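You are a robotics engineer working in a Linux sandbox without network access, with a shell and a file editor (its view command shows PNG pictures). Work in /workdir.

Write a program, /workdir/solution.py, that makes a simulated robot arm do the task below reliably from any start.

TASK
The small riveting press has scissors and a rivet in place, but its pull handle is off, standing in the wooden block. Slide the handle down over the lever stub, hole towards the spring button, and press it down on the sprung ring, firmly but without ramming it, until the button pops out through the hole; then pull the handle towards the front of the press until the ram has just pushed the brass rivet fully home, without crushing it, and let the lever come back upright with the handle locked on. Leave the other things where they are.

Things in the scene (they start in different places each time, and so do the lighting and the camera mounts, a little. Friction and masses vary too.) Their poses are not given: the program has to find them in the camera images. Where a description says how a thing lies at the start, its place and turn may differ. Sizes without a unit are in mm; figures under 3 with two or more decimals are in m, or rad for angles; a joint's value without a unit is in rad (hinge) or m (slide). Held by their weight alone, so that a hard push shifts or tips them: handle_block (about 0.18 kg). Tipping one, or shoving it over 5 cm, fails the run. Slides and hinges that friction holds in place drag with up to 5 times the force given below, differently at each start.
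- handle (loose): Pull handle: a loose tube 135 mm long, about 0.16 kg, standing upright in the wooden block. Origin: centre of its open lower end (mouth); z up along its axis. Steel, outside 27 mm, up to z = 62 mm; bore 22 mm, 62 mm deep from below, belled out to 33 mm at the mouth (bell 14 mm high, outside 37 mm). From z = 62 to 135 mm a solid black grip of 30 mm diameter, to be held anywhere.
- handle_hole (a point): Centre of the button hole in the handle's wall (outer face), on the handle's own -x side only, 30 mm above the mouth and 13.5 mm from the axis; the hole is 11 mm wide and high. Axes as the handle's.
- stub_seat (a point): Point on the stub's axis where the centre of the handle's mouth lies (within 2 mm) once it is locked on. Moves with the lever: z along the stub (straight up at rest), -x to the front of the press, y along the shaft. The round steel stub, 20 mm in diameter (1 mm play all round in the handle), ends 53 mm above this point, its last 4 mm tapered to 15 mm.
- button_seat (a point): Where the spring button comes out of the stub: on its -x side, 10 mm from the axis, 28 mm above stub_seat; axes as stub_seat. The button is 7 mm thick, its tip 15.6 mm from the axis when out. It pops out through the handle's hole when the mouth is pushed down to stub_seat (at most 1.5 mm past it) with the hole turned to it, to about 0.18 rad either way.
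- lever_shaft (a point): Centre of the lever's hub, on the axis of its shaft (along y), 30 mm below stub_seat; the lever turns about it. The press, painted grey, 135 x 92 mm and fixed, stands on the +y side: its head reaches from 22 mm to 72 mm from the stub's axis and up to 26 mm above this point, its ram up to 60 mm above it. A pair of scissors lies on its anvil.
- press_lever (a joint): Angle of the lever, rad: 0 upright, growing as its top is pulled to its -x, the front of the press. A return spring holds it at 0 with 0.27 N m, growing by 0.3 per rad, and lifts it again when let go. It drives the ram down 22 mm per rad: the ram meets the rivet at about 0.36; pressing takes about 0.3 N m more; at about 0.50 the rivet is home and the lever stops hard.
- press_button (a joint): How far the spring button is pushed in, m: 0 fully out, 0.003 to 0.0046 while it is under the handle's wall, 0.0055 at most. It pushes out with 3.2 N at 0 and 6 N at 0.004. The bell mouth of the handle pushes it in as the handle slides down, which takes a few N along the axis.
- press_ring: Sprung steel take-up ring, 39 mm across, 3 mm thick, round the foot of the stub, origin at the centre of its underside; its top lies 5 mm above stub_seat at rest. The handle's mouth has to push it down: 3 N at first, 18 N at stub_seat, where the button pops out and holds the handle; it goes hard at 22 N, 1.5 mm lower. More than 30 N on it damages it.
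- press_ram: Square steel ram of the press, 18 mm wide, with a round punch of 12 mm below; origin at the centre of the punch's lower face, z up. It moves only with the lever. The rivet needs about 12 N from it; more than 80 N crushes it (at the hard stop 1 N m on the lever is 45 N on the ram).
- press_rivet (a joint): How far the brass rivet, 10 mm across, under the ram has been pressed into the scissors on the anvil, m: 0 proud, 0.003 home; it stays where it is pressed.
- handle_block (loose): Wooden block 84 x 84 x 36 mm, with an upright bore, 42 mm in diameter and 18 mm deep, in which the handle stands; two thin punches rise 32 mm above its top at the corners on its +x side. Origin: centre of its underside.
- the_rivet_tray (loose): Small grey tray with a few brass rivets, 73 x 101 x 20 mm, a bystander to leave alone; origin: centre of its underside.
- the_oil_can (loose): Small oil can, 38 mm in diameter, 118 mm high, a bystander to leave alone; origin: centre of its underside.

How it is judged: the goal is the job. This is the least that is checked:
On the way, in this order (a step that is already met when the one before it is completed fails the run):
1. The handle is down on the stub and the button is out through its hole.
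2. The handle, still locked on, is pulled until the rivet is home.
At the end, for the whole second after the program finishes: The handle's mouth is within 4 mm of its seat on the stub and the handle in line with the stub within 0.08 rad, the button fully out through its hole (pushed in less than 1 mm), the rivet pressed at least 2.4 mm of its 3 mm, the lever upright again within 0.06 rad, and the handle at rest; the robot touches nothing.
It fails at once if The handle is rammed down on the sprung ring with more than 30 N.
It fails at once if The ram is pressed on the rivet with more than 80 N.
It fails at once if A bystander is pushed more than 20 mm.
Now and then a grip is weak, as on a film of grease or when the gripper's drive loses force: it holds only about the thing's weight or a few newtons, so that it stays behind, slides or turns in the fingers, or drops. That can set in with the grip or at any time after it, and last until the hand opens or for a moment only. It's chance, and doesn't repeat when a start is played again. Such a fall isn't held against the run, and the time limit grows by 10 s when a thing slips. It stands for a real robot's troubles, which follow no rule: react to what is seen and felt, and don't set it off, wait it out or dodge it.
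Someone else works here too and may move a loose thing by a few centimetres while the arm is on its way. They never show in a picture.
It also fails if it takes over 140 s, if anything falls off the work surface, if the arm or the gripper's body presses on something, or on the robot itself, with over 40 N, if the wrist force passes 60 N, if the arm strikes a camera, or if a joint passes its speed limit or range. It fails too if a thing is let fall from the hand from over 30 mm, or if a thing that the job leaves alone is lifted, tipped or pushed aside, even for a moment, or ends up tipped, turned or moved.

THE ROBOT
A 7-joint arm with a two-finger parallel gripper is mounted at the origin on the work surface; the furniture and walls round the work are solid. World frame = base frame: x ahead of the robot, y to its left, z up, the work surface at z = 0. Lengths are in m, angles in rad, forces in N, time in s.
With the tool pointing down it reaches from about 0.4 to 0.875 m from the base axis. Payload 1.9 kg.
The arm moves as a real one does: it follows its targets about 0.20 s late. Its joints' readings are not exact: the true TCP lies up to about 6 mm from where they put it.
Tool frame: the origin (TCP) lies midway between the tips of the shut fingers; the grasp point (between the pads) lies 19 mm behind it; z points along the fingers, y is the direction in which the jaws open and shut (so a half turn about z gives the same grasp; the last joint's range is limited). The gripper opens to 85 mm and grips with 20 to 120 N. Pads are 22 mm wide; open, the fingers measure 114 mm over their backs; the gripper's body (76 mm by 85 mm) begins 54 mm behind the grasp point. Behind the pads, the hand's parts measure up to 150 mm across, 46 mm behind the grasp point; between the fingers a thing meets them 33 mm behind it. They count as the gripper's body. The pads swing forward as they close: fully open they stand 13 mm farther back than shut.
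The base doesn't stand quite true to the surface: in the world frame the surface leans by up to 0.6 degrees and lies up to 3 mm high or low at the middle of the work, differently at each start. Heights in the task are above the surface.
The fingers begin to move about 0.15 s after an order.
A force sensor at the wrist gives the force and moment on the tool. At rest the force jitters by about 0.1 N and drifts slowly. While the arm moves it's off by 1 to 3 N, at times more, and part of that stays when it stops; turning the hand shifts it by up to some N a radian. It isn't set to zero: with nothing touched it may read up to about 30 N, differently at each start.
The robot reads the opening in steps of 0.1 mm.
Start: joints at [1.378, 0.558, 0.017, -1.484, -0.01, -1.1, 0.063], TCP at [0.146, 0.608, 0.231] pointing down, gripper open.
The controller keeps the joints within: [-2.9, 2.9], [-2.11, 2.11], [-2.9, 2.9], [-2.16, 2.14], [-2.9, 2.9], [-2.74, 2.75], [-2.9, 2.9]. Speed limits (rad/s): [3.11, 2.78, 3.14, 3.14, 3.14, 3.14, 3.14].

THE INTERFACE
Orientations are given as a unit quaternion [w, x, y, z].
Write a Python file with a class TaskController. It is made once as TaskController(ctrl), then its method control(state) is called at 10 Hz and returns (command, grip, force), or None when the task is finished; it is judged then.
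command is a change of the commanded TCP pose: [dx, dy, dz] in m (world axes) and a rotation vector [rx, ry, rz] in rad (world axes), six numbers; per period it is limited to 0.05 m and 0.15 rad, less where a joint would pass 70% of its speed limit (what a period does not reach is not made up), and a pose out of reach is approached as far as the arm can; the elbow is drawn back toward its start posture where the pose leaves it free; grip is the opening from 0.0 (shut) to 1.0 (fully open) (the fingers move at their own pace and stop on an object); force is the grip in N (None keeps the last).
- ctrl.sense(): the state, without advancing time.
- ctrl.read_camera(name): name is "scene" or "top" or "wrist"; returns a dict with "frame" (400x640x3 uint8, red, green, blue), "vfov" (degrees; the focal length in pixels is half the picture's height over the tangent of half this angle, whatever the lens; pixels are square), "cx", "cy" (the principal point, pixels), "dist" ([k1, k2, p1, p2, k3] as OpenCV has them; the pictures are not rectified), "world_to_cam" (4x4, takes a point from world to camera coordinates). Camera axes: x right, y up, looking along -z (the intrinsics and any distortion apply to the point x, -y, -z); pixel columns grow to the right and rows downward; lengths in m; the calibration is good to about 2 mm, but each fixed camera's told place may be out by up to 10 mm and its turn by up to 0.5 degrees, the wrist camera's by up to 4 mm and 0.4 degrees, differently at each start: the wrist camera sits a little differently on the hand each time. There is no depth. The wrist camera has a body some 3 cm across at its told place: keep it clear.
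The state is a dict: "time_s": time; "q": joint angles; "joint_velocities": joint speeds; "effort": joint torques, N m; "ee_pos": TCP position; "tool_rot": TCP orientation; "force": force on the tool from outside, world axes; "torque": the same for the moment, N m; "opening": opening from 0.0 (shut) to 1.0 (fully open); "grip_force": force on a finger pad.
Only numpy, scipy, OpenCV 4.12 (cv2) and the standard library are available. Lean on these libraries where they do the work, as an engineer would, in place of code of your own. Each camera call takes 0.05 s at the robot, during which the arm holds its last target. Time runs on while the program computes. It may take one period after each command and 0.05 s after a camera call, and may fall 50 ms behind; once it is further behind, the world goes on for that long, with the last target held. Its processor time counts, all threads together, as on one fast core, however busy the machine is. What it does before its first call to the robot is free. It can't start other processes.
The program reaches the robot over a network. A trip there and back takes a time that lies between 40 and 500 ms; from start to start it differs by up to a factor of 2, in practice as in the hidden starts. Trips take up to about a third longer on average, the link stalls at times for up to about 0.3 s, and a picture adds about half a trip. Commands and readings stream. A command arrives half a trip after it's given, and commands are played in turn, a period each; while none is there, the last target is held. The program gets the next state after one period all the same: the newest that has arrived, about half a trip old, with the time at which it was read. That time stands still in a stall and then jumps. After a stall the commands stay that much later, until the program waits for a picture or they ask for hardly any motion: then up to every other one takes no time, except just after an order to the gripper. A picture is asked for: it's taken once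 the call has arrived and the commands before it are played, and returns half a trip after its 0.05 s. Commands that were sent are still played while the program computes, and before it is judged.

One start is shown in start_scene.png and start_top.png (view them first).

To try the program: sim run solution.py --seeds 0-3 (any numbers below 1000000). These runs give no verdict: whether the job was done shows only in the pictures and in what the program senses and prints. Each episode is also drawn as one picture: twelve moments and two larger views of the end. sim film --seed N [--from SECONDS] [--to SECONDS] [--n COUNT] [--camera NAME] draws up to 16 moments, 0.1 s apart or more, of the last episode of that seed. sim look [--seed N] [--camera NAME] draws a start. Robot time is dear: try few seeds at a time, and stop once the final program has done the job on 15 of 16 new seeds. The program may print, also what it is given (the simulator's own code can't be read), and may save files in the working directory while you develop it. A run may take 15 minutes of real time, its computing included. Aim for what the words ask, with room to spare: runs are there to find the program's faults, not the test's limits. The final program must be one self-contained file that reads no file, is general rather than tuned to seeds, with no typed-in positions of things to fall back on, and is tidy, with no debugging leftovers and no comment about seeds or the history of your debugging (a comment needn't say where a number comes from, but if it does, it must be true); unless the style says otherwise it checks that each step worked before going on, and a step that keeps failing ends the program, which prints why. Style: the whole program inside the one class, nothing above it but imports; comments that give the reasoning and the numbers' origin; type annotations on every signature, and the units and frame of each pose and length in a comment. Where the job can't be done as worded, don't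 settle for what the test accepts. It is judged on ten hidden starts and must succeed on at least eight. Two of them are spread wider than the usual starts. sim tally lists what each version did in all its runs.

View /workdir/start_scene.png

View /workdir/start_top.png

```bash
cd /workdir; ls -la; sim --help; sim run --help; sim look --help; sim film --help; nproc; python3 -V
```

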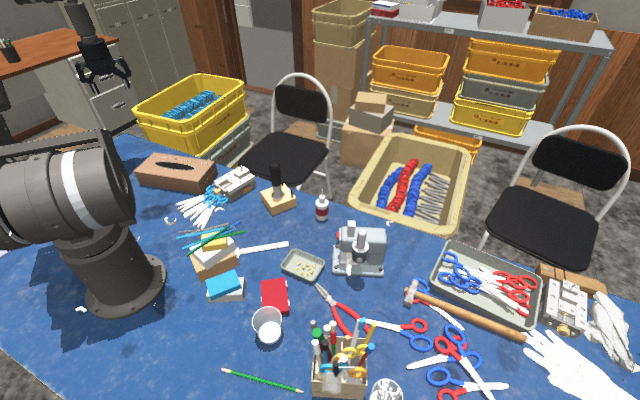

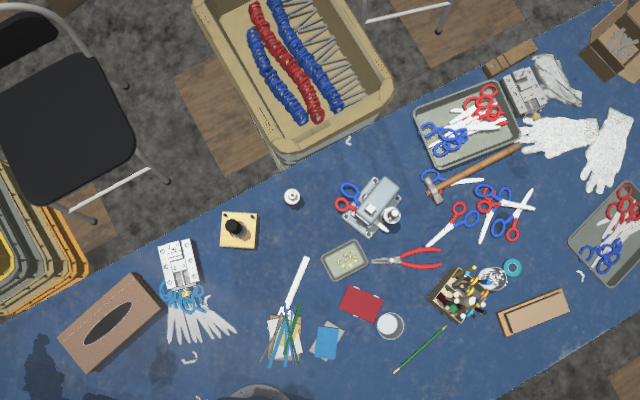

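```text
total 848
drwxr-xr-x  3 agent agent   4096 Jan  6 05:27 .
drwxr-xr-x 23 root  root    4096 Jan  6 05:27 ..
drwxr-xr-x  2 agent agent   4096 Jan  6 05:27 pics
-rw-r--r--  1 agent agent 464950 Jan  1  1970 start_scene.png
-rw-r--r--  1 agent agent 388756 Jan  1  1970 start_top.png
usage: sim [-h] {run,look,film,tally} ...

positional arguments:
  {run,look,film,tally}

options:
  -h, --help            show this help message and exit
usage: sim run [-h] [--seeds SEEDS] [--film] program

positional arguments:
  program

options:
  -h, --help     show this help message and exit
  --seeds SEEDS
  --film
usage: sim look [-h] [--seed SEED] [--camera CAMERA]

options:
  -h, --help       show this help message and exit
  --seed SEED
  --camera CAMERA
usage: sim film [-h] [--seed SEED] [--from START] [--to STOP] [--n N]
                [--camera CAMERA]

options:
  -h, --help       show this help message and exit
  --seed SEED
  --from START
  --to STOP
  --n N
  --camera CAMERA
4
Python 3.13.15
```

```bash
cd /workdir; for s in 0 1 2 3 4 5; do sim look --seed $s --camera top; done; sim look --seed 0 --camera wrist; sim look --seed 0; ls pics; python3 -c "import matplotlib, PIL"; pip list 2>/dev/null
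```

```text
picture: /workdir/pics/look_1.png
picture: /workdir/pics/look_2.png
picture: /workdir/pics/look_3.png
picture: /workdir/pics/look_4.png
picture: /workdir/pics/look_5.png
picture: /workdir/pics/look_6.png
picture: /workdir/pics/look_7.png
picture: /workdir/pics/look_8.png
look_1.png
look_2.png
look_3.png
look_4.png
look_5.png
look_6.png
look_7.png
look_8.png
Traceback (most recent call last):
  File "<string>", line 1, in <module>
    import matplotlib, PIL
ModuleNotFoundError: No module named 'matplotlib'
```

```bash
cd /workdir; python3 -c "
import cv2,numpy as np
im=[cv2.imread(f'pics/look_{i}.png') for i in range(1,9)]
print([i.shape for i in im])
cv2.imwrite('m.png',np.vstack([np.hstack(im[i:i+2]) for i in range(0,8,2)]))"
```

View /workdir/m.png

```text
[(400, 640, 3), (400, 640, 3), (400, 640, 3), (400, 640, 3), (400, 640, 3), (400, 640, 3), (400, 640, 3), (400, 640, 3)]
```

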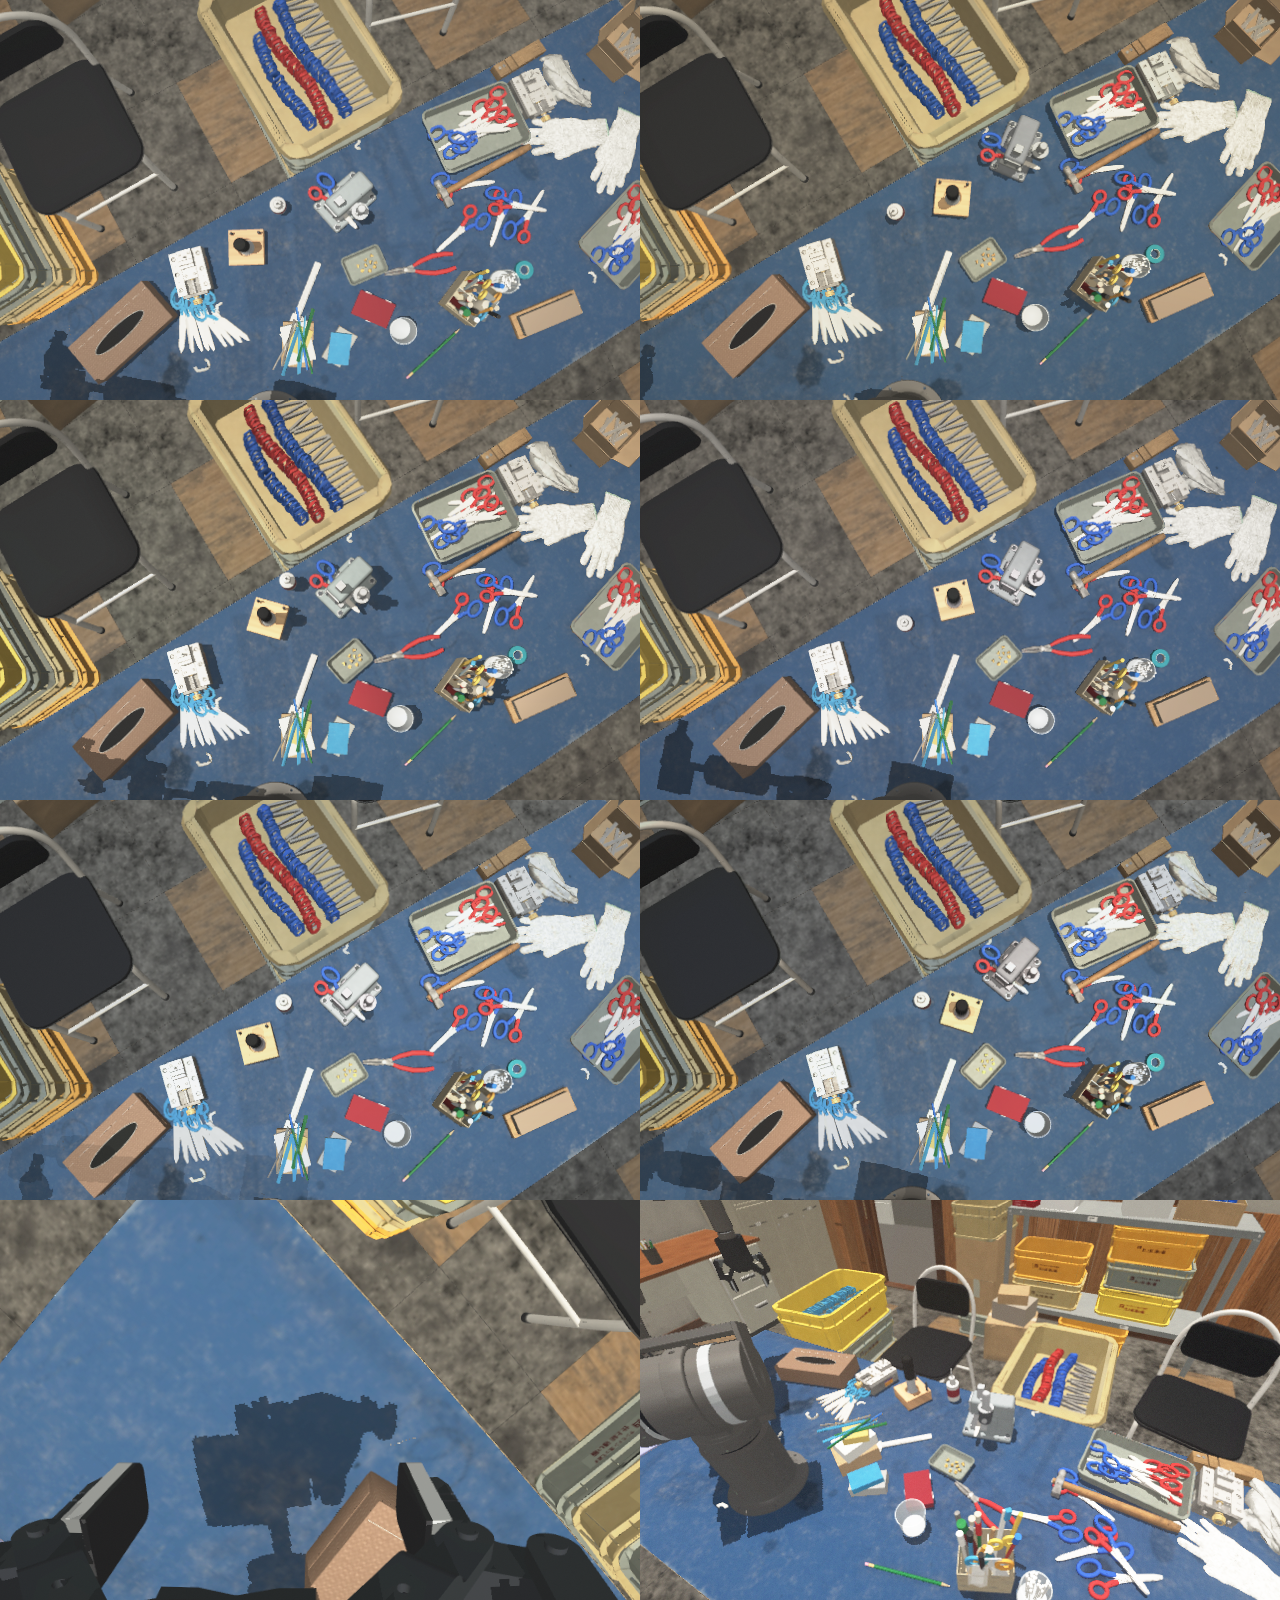

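```bash
cd /workdir; mkdir -p d; cat > p0.py <<'E'
import numpy as np, pickle, time
np.set_printoptions(precision=4,suppress=True)
class TaskController:
    def __init__(s,ctrl): s.c=ctrl
    def control(s,st):
        print(st); o={'st':st}
        for n in ('top','scene','wrist'):
            c=s.c.read_camera(n); o[n]=c
            print(n,{k:v for k,v in c.items() if k!='frame'},np.linalg.inv(c['world_to_cam']), s.c.sense()['time_s'])
        pickle.dump(o,open('/workdir/d/p0_%d.pk'%(time.time()*10),'wb'))
        return None
E
sim run p0.py --seeds 0; ls d
```

```text
seed 0: ran (3.69 s)
  peaks (forces smoothed over 0.04 s; joint_speed as a share of its limit): {'wrist_N': 0.04, 'joint_speed': 0.0}
  printed:
    {'time_s': 0.0, 'q': array([ 1.3782,  0.5589,  0.0174, -1.4848, -0.0102, -1.0996,  0.0626]), 'joint_velocities': array([-0.001 , -0.0006, -0.0011, -0.0001,  0.0004,  0.0014,  0.0002]), 'effort': array([ -0.0561, -50.7786,  -2.5017,  19.7536,  -0.7323,   0.0018,
             0.0332]), 'ee_pos': array([0.1459, 0.6074, 0.2304]), 'tool_rot': array([ 0.0005,  0.7854,  0.619 , -0.0007]), 'force': array([  4.2433,   8.2588, -13.84  ]), 'torque': array([ 0.2111, -0.261 , -0.094 ]), 'grip_force': 0.0, 'opening': 0.9995316159250586}
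    top {'vfov': 38.312561961056225, 'cx': 317.2937097991882, 'cy': 209.13158306072174, 'dist': array([-0.1124,  0.    ,  0.    ,  0.    ,  0.    ]), 'world_to_cam': array([[-0.0002, -1.    , -0.0039, -0.1045],
           [ 0.9928, -0.0007,  0.1201, -0.5339],
           [-0.1201, -0.0039,  0.9928, -1.3659],
           [ 0.    ,  0.    ,  0.    ,  1.    ]])} [[-0.0002  0.9928 -0.1201  0.366 ]
     [-1.     -0.0007 -0.0039 -0.1101]
     [-0.0039  0.1201  0.9928  1.4198]
     [ 0.      0.      0.      1.    ]] 0.55
    scene {'vfov': 63.98376196821545, 'cx': 324.12172119547034, 'cy': 199.9808999180698, 'dist': array([-0.0163,  0.    ,  0.    ,  0.    ,  0.    ]), 'world_to_cam': array([[ 0.8231, -0.5671, -0.0312, -0.4807],
           [ 0.4028,  0.5441,  0.736 , -0.2098],
           [-0.4004, -0.6184,  0.6762, -0.7993],
           [ 0.    ,  0.    ,  0.    ,  1.    ]])} [[ 0.8231  0.4028 -0.4004  0.1601]
     [-0.5671  0.5441 -0.6184 -0.6527]
     [-0.0312  0.736   0.6762  0.6799]
     [ 0.      0.      0.      1.    ]] 1.3667
    wrist {'vfov': 50.54450740133185, 'cx': 319.09985091803713, 'cy': 189.3761643547548, 'dist': array([-0.084,  0.   ,  0.   ,  0.   ,  0.   ]), 'world_to_cam': array([[ 0.9722, -0.2342, -0.0001, -0.0165],
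           [ 0.2255,  0.936 , -0.2704, -0.5656],
           [ 0.0635,  0.2628,  0.9628, -0.5472],
           [ 0.    ,  0.    ,  0.    ,  1.    ]])} [[ 0.9722  0.2255  0.0635  0.1783]
     [-0.2342  0.936   0.2628  0.6693]
     [-0.0001 -0.2704  0.9628  0.3739]
     [ 0.      0.      0.      1.    ]] 2.1583
1 run
p0_17992133768.pk
```

```bash
cd /workdir; for s in 6 7 8 9 10 11 12 13 14 15 16 17 18 19 20 21 22 23; do sim look --seed $s --camera top >/dev/null; done; mkdir -p tops; for i in 1 2 3 4 5 6; do cp pics/look_$i.png tops/$((i-1)).png; done; for i in $(seq 9 26); do cp pics/look_$i.png tops/$((i-3)).png; done; python3 -c "
import cv2,numpy as np
im=[cv2.resize(cv2.imread(f'tops/{i}.png')[110:290,200:440],None,fx=2,fy=2,interpolation=cv2.INTER_CUBIC) for i in range(24)]
cv2.imwrite('m.png',np.vstack([np.hstack(im[i:i+4]) for i in range(0,24,4)]))"
```

View /workdir/m.png

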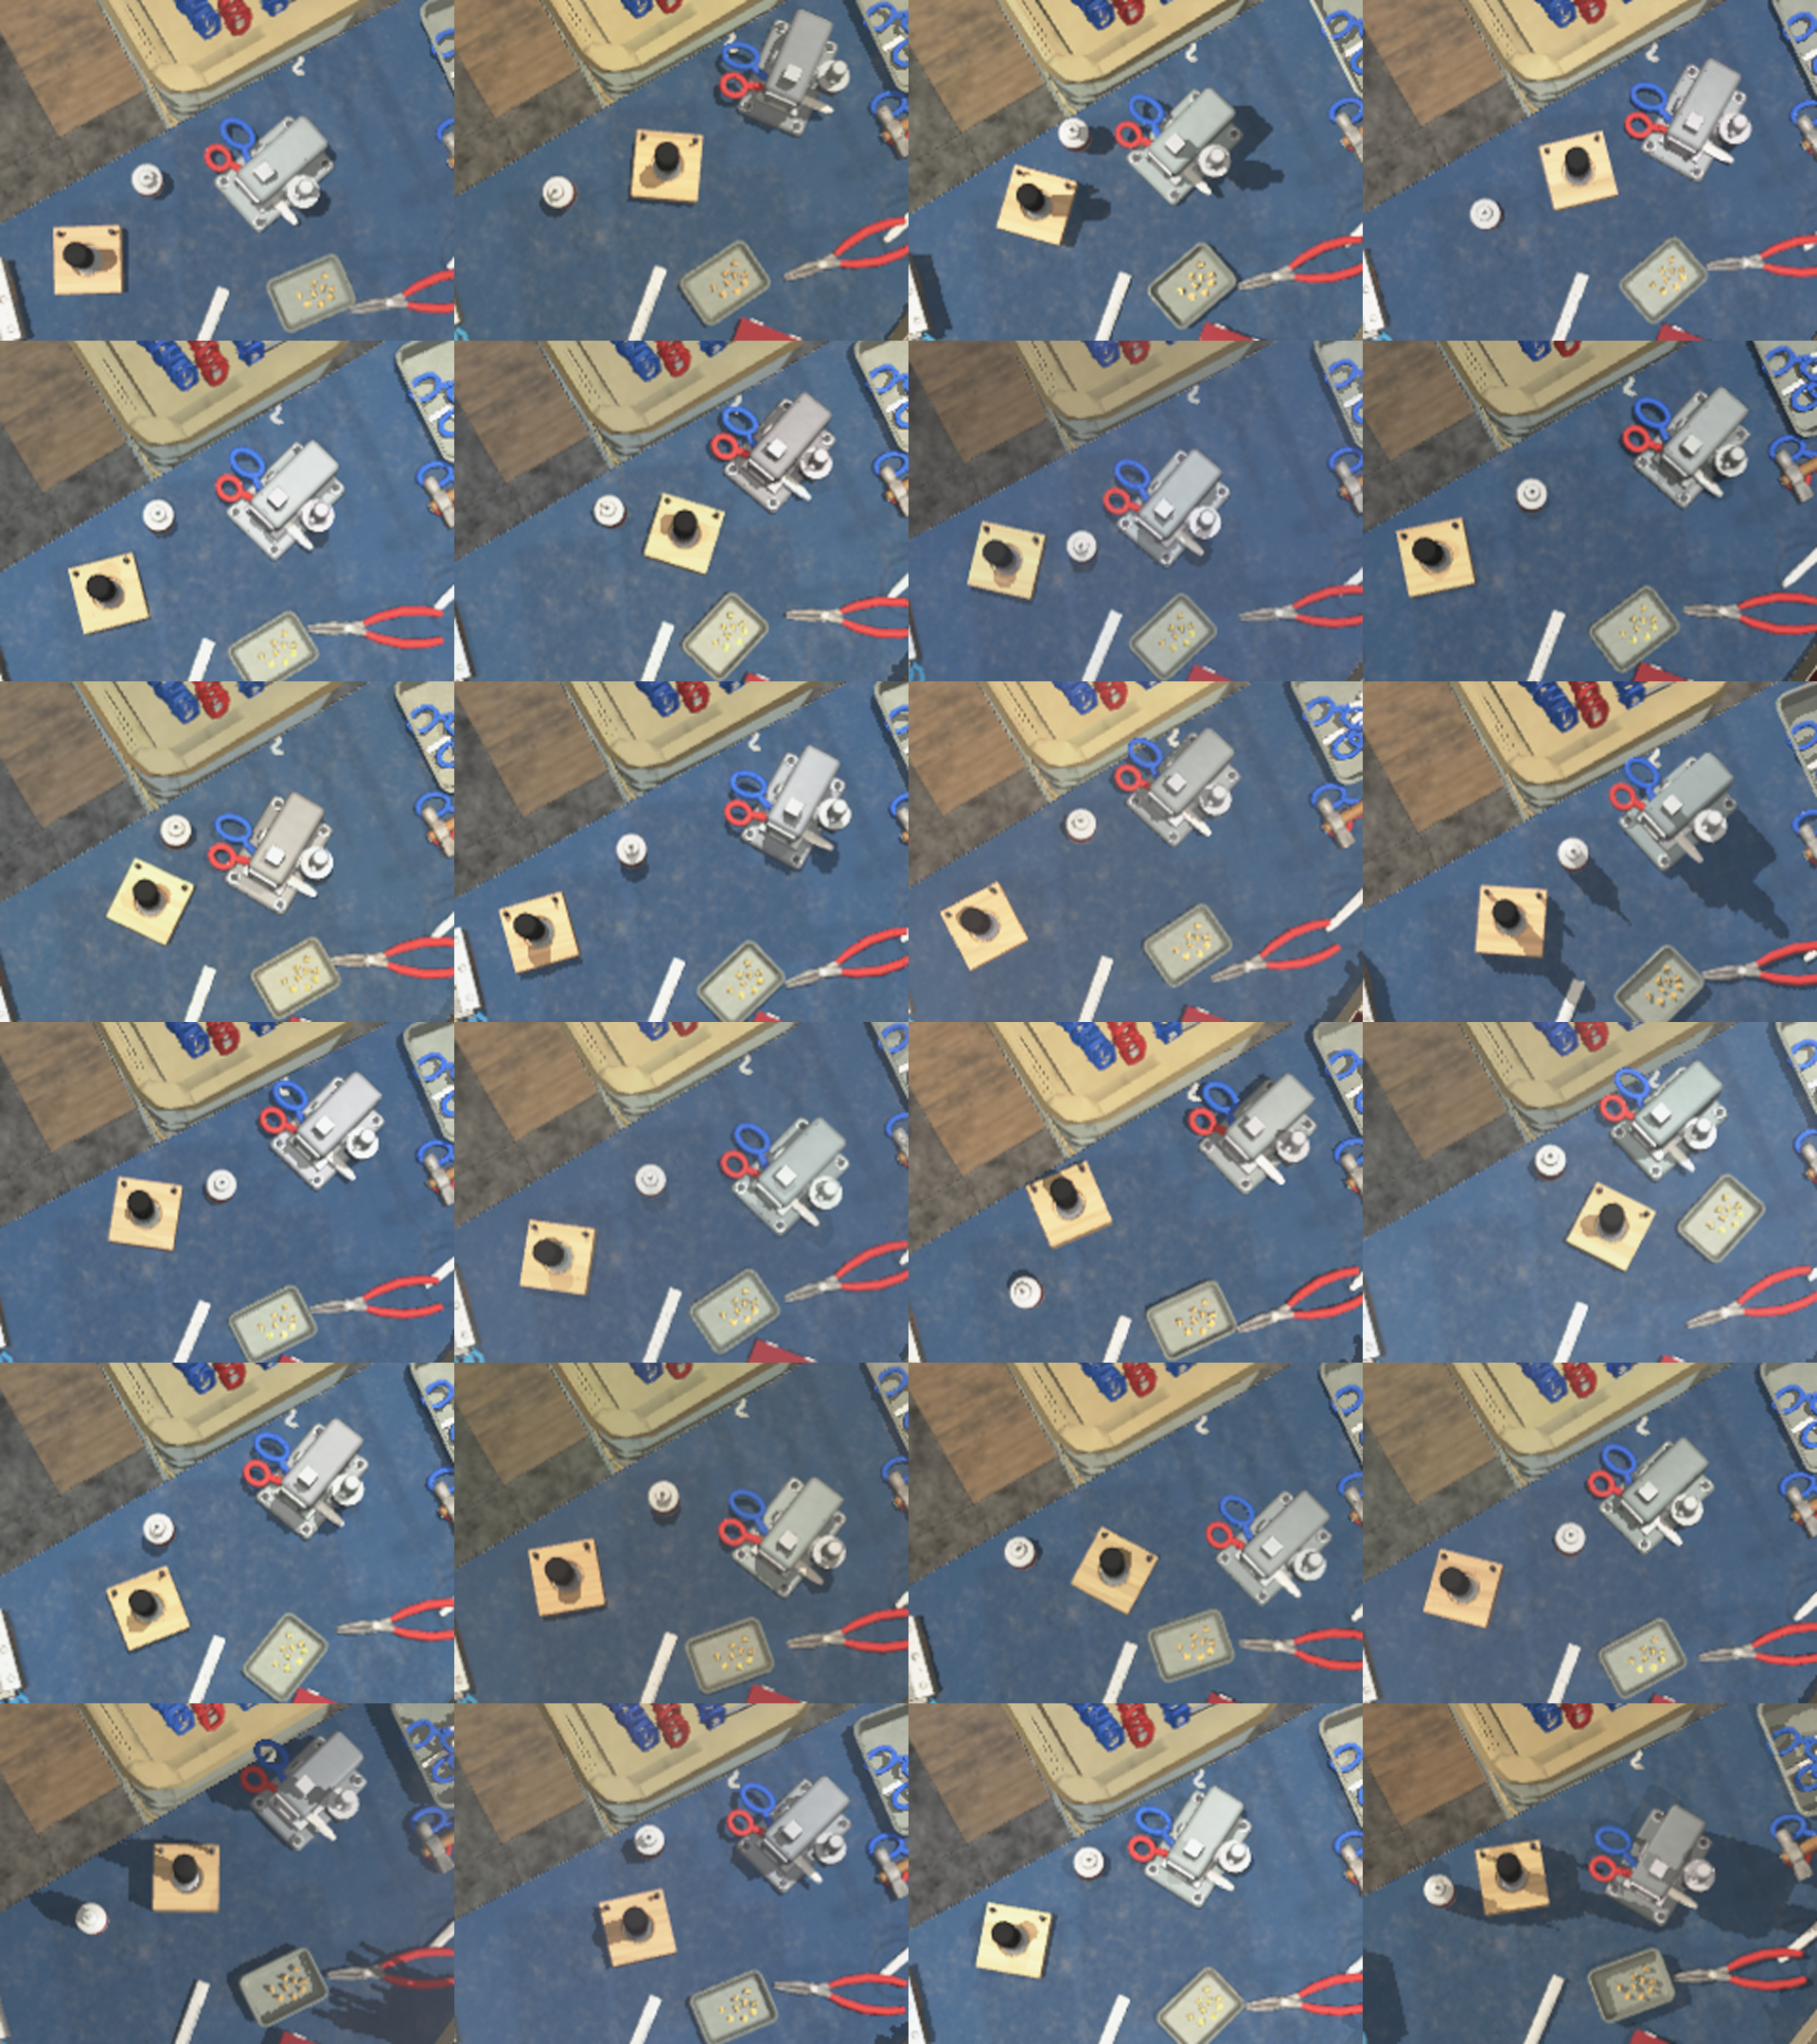

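```bash
cd /workdir; cat > lib.py <<'E'
import numpy as np, cv2, pickle
from scipy.spatial.transform import Rotation as R
np.set_printoptions(precision=4,suppress=True,linewidth=200)
def KD(c):
    f=200/np.tan(np.radians(c['vfov'])/2); return np.array([[f,0,c['cx']],[0,f,c['cy']],[0,0,1]]),np.array(c['dist'],float)
FL=np.diag([1.,-1,-1,1])
def proj(c,P):
    K,D=KD(c);T=FL@c['world_to_cam'];P=np.atleast_2d(P).astype(float)
    return cv2.projectPoints(P@T[:3,:3].T+T[:3,3],np.zeros(3),np.zeros(3),K,D)[0].reshape(-1,2)
def ray(c,uv):
    K,D=KD(c);T=np.linalg.inv(FL@c['world_to_cam'])
    n=cv2.undistortPoints(np.array(uv,float).reshape(-1,1,2),K,D).reshape(-1,2)
    d=np.c_[n,np.ones(len(n))]@T[:3,:3].T
    return T[:3,3],d/np.linalg.norm(d,axis=1)[:,None]
def onz(c,uv,z):
    o,d=ray(c,uv);return o+d*((z-o[2])/d[:,2])[:,None]
def tri(cs,uvs):
    A=np.zeros((3,3));b=np.zeros(3)
    for c,uv in zip(cs,uvs):
        o,d=ray(c,uv);M=np.eye(3)-np.outer(d[0],d[0]);A+=M;b+=M@o
    return np.linalg.solve(A,b)
E
python3 -c "
from lib import *
import glob
o=pickle.load(open(glob.glob('d/p0*')[0],'rb'))
print(onz(o['top'],[246.5,247.4],.036),onz(o['top'],[361,210],.12))
"
cat > p1.py <<'E'
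import numpy as np, pickle, time
from scipy.spatial.transform import Rotation as R
np.set_printoptions(precision=4,suppress=True)
def down(yaw,tilt=0,tdir=0):
    r=R.from_euler('z',yaw)*R.from_euler('x',np.pi)
    return R.from_rotvec(tilt*np.array([np.sin(tdir),-np.cos(tdir),0]))*r
class TaskController:
    def __init__(s,ctrl): s.c=ctrl; s.g=s.run(); s.log=[]; s.pics=[]
    def control(s,st):
        s.st=st
        try:
            c=next(s.g); s.log.append((st,c)); return c,1.0,None
        except StopIteration:
            pickle.dump((s.log,s.pics),open('/workdir/d/p1.pk','wb')); return None
    def rot(s): return R.from_quat(np.roll(s.st['tool_rot'],-1))
    def move(s,p,r):
        dp=p-s.st['ee_pos']; dr=(r*s.rot().inv()).as_rotvec()
        n=int(max(np.linalg.norm(dp)/.025,np.linalg.norm(dr)/.09,4))+3
        w=np.diff(.5-.5*np.cos(np.linspace(0,np.pi,n+1)))
        for k in w: yield np.r_[dp,dr]*k
        for k in range(8): yield np.zeros(6)
        s.pics.append(s.c.read_camera('wrist')); s.pics[-1]['st']=s.c.sense()
        yield np.zeros(6)
        print(s.st['time_s'],p-s.st['ee_pos'],(r*s.rot().inv()).as_rotvec(),s.st['q'],s.st['force'])
    def look(s,tgt,dist,r):
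        ax=r.apply([-.27,0,.963]); cam=tgt-ax*dist-r.apply([.963,0,.27])*.03
        yield from s.move(cam-r.apply([.068,.017,-.1435]),r)
    def run(s):
        H=np.array([.45,.07,.05]);S=np.array([.535,-.205,.10])
        yield from s.move(np.array([.42,.3,.25]),down(.8))
        yield from s.look(H,.28,down(0.2))
        yield from s.look(H,.28,down(1.5,.5,0))
        yield from s.look(H,.28,down(1.57,.3,np.pi/2)*R.identity())
        yield from s.look(H,.28,down(0,-.4,0))
        yield from s.look(S,.26,down(-.6))
        yield from s.look(S,.26,down(.97))
        yield from s.look(S,.26,down(.97,.55,-.6))
        yield from s.look(S,.26,down(.97,.7,.97))
E
```

```text
[[0.4407 0.0658 0.036 ]] [[ 0.5212 -0.2044  0.12  ]]
```

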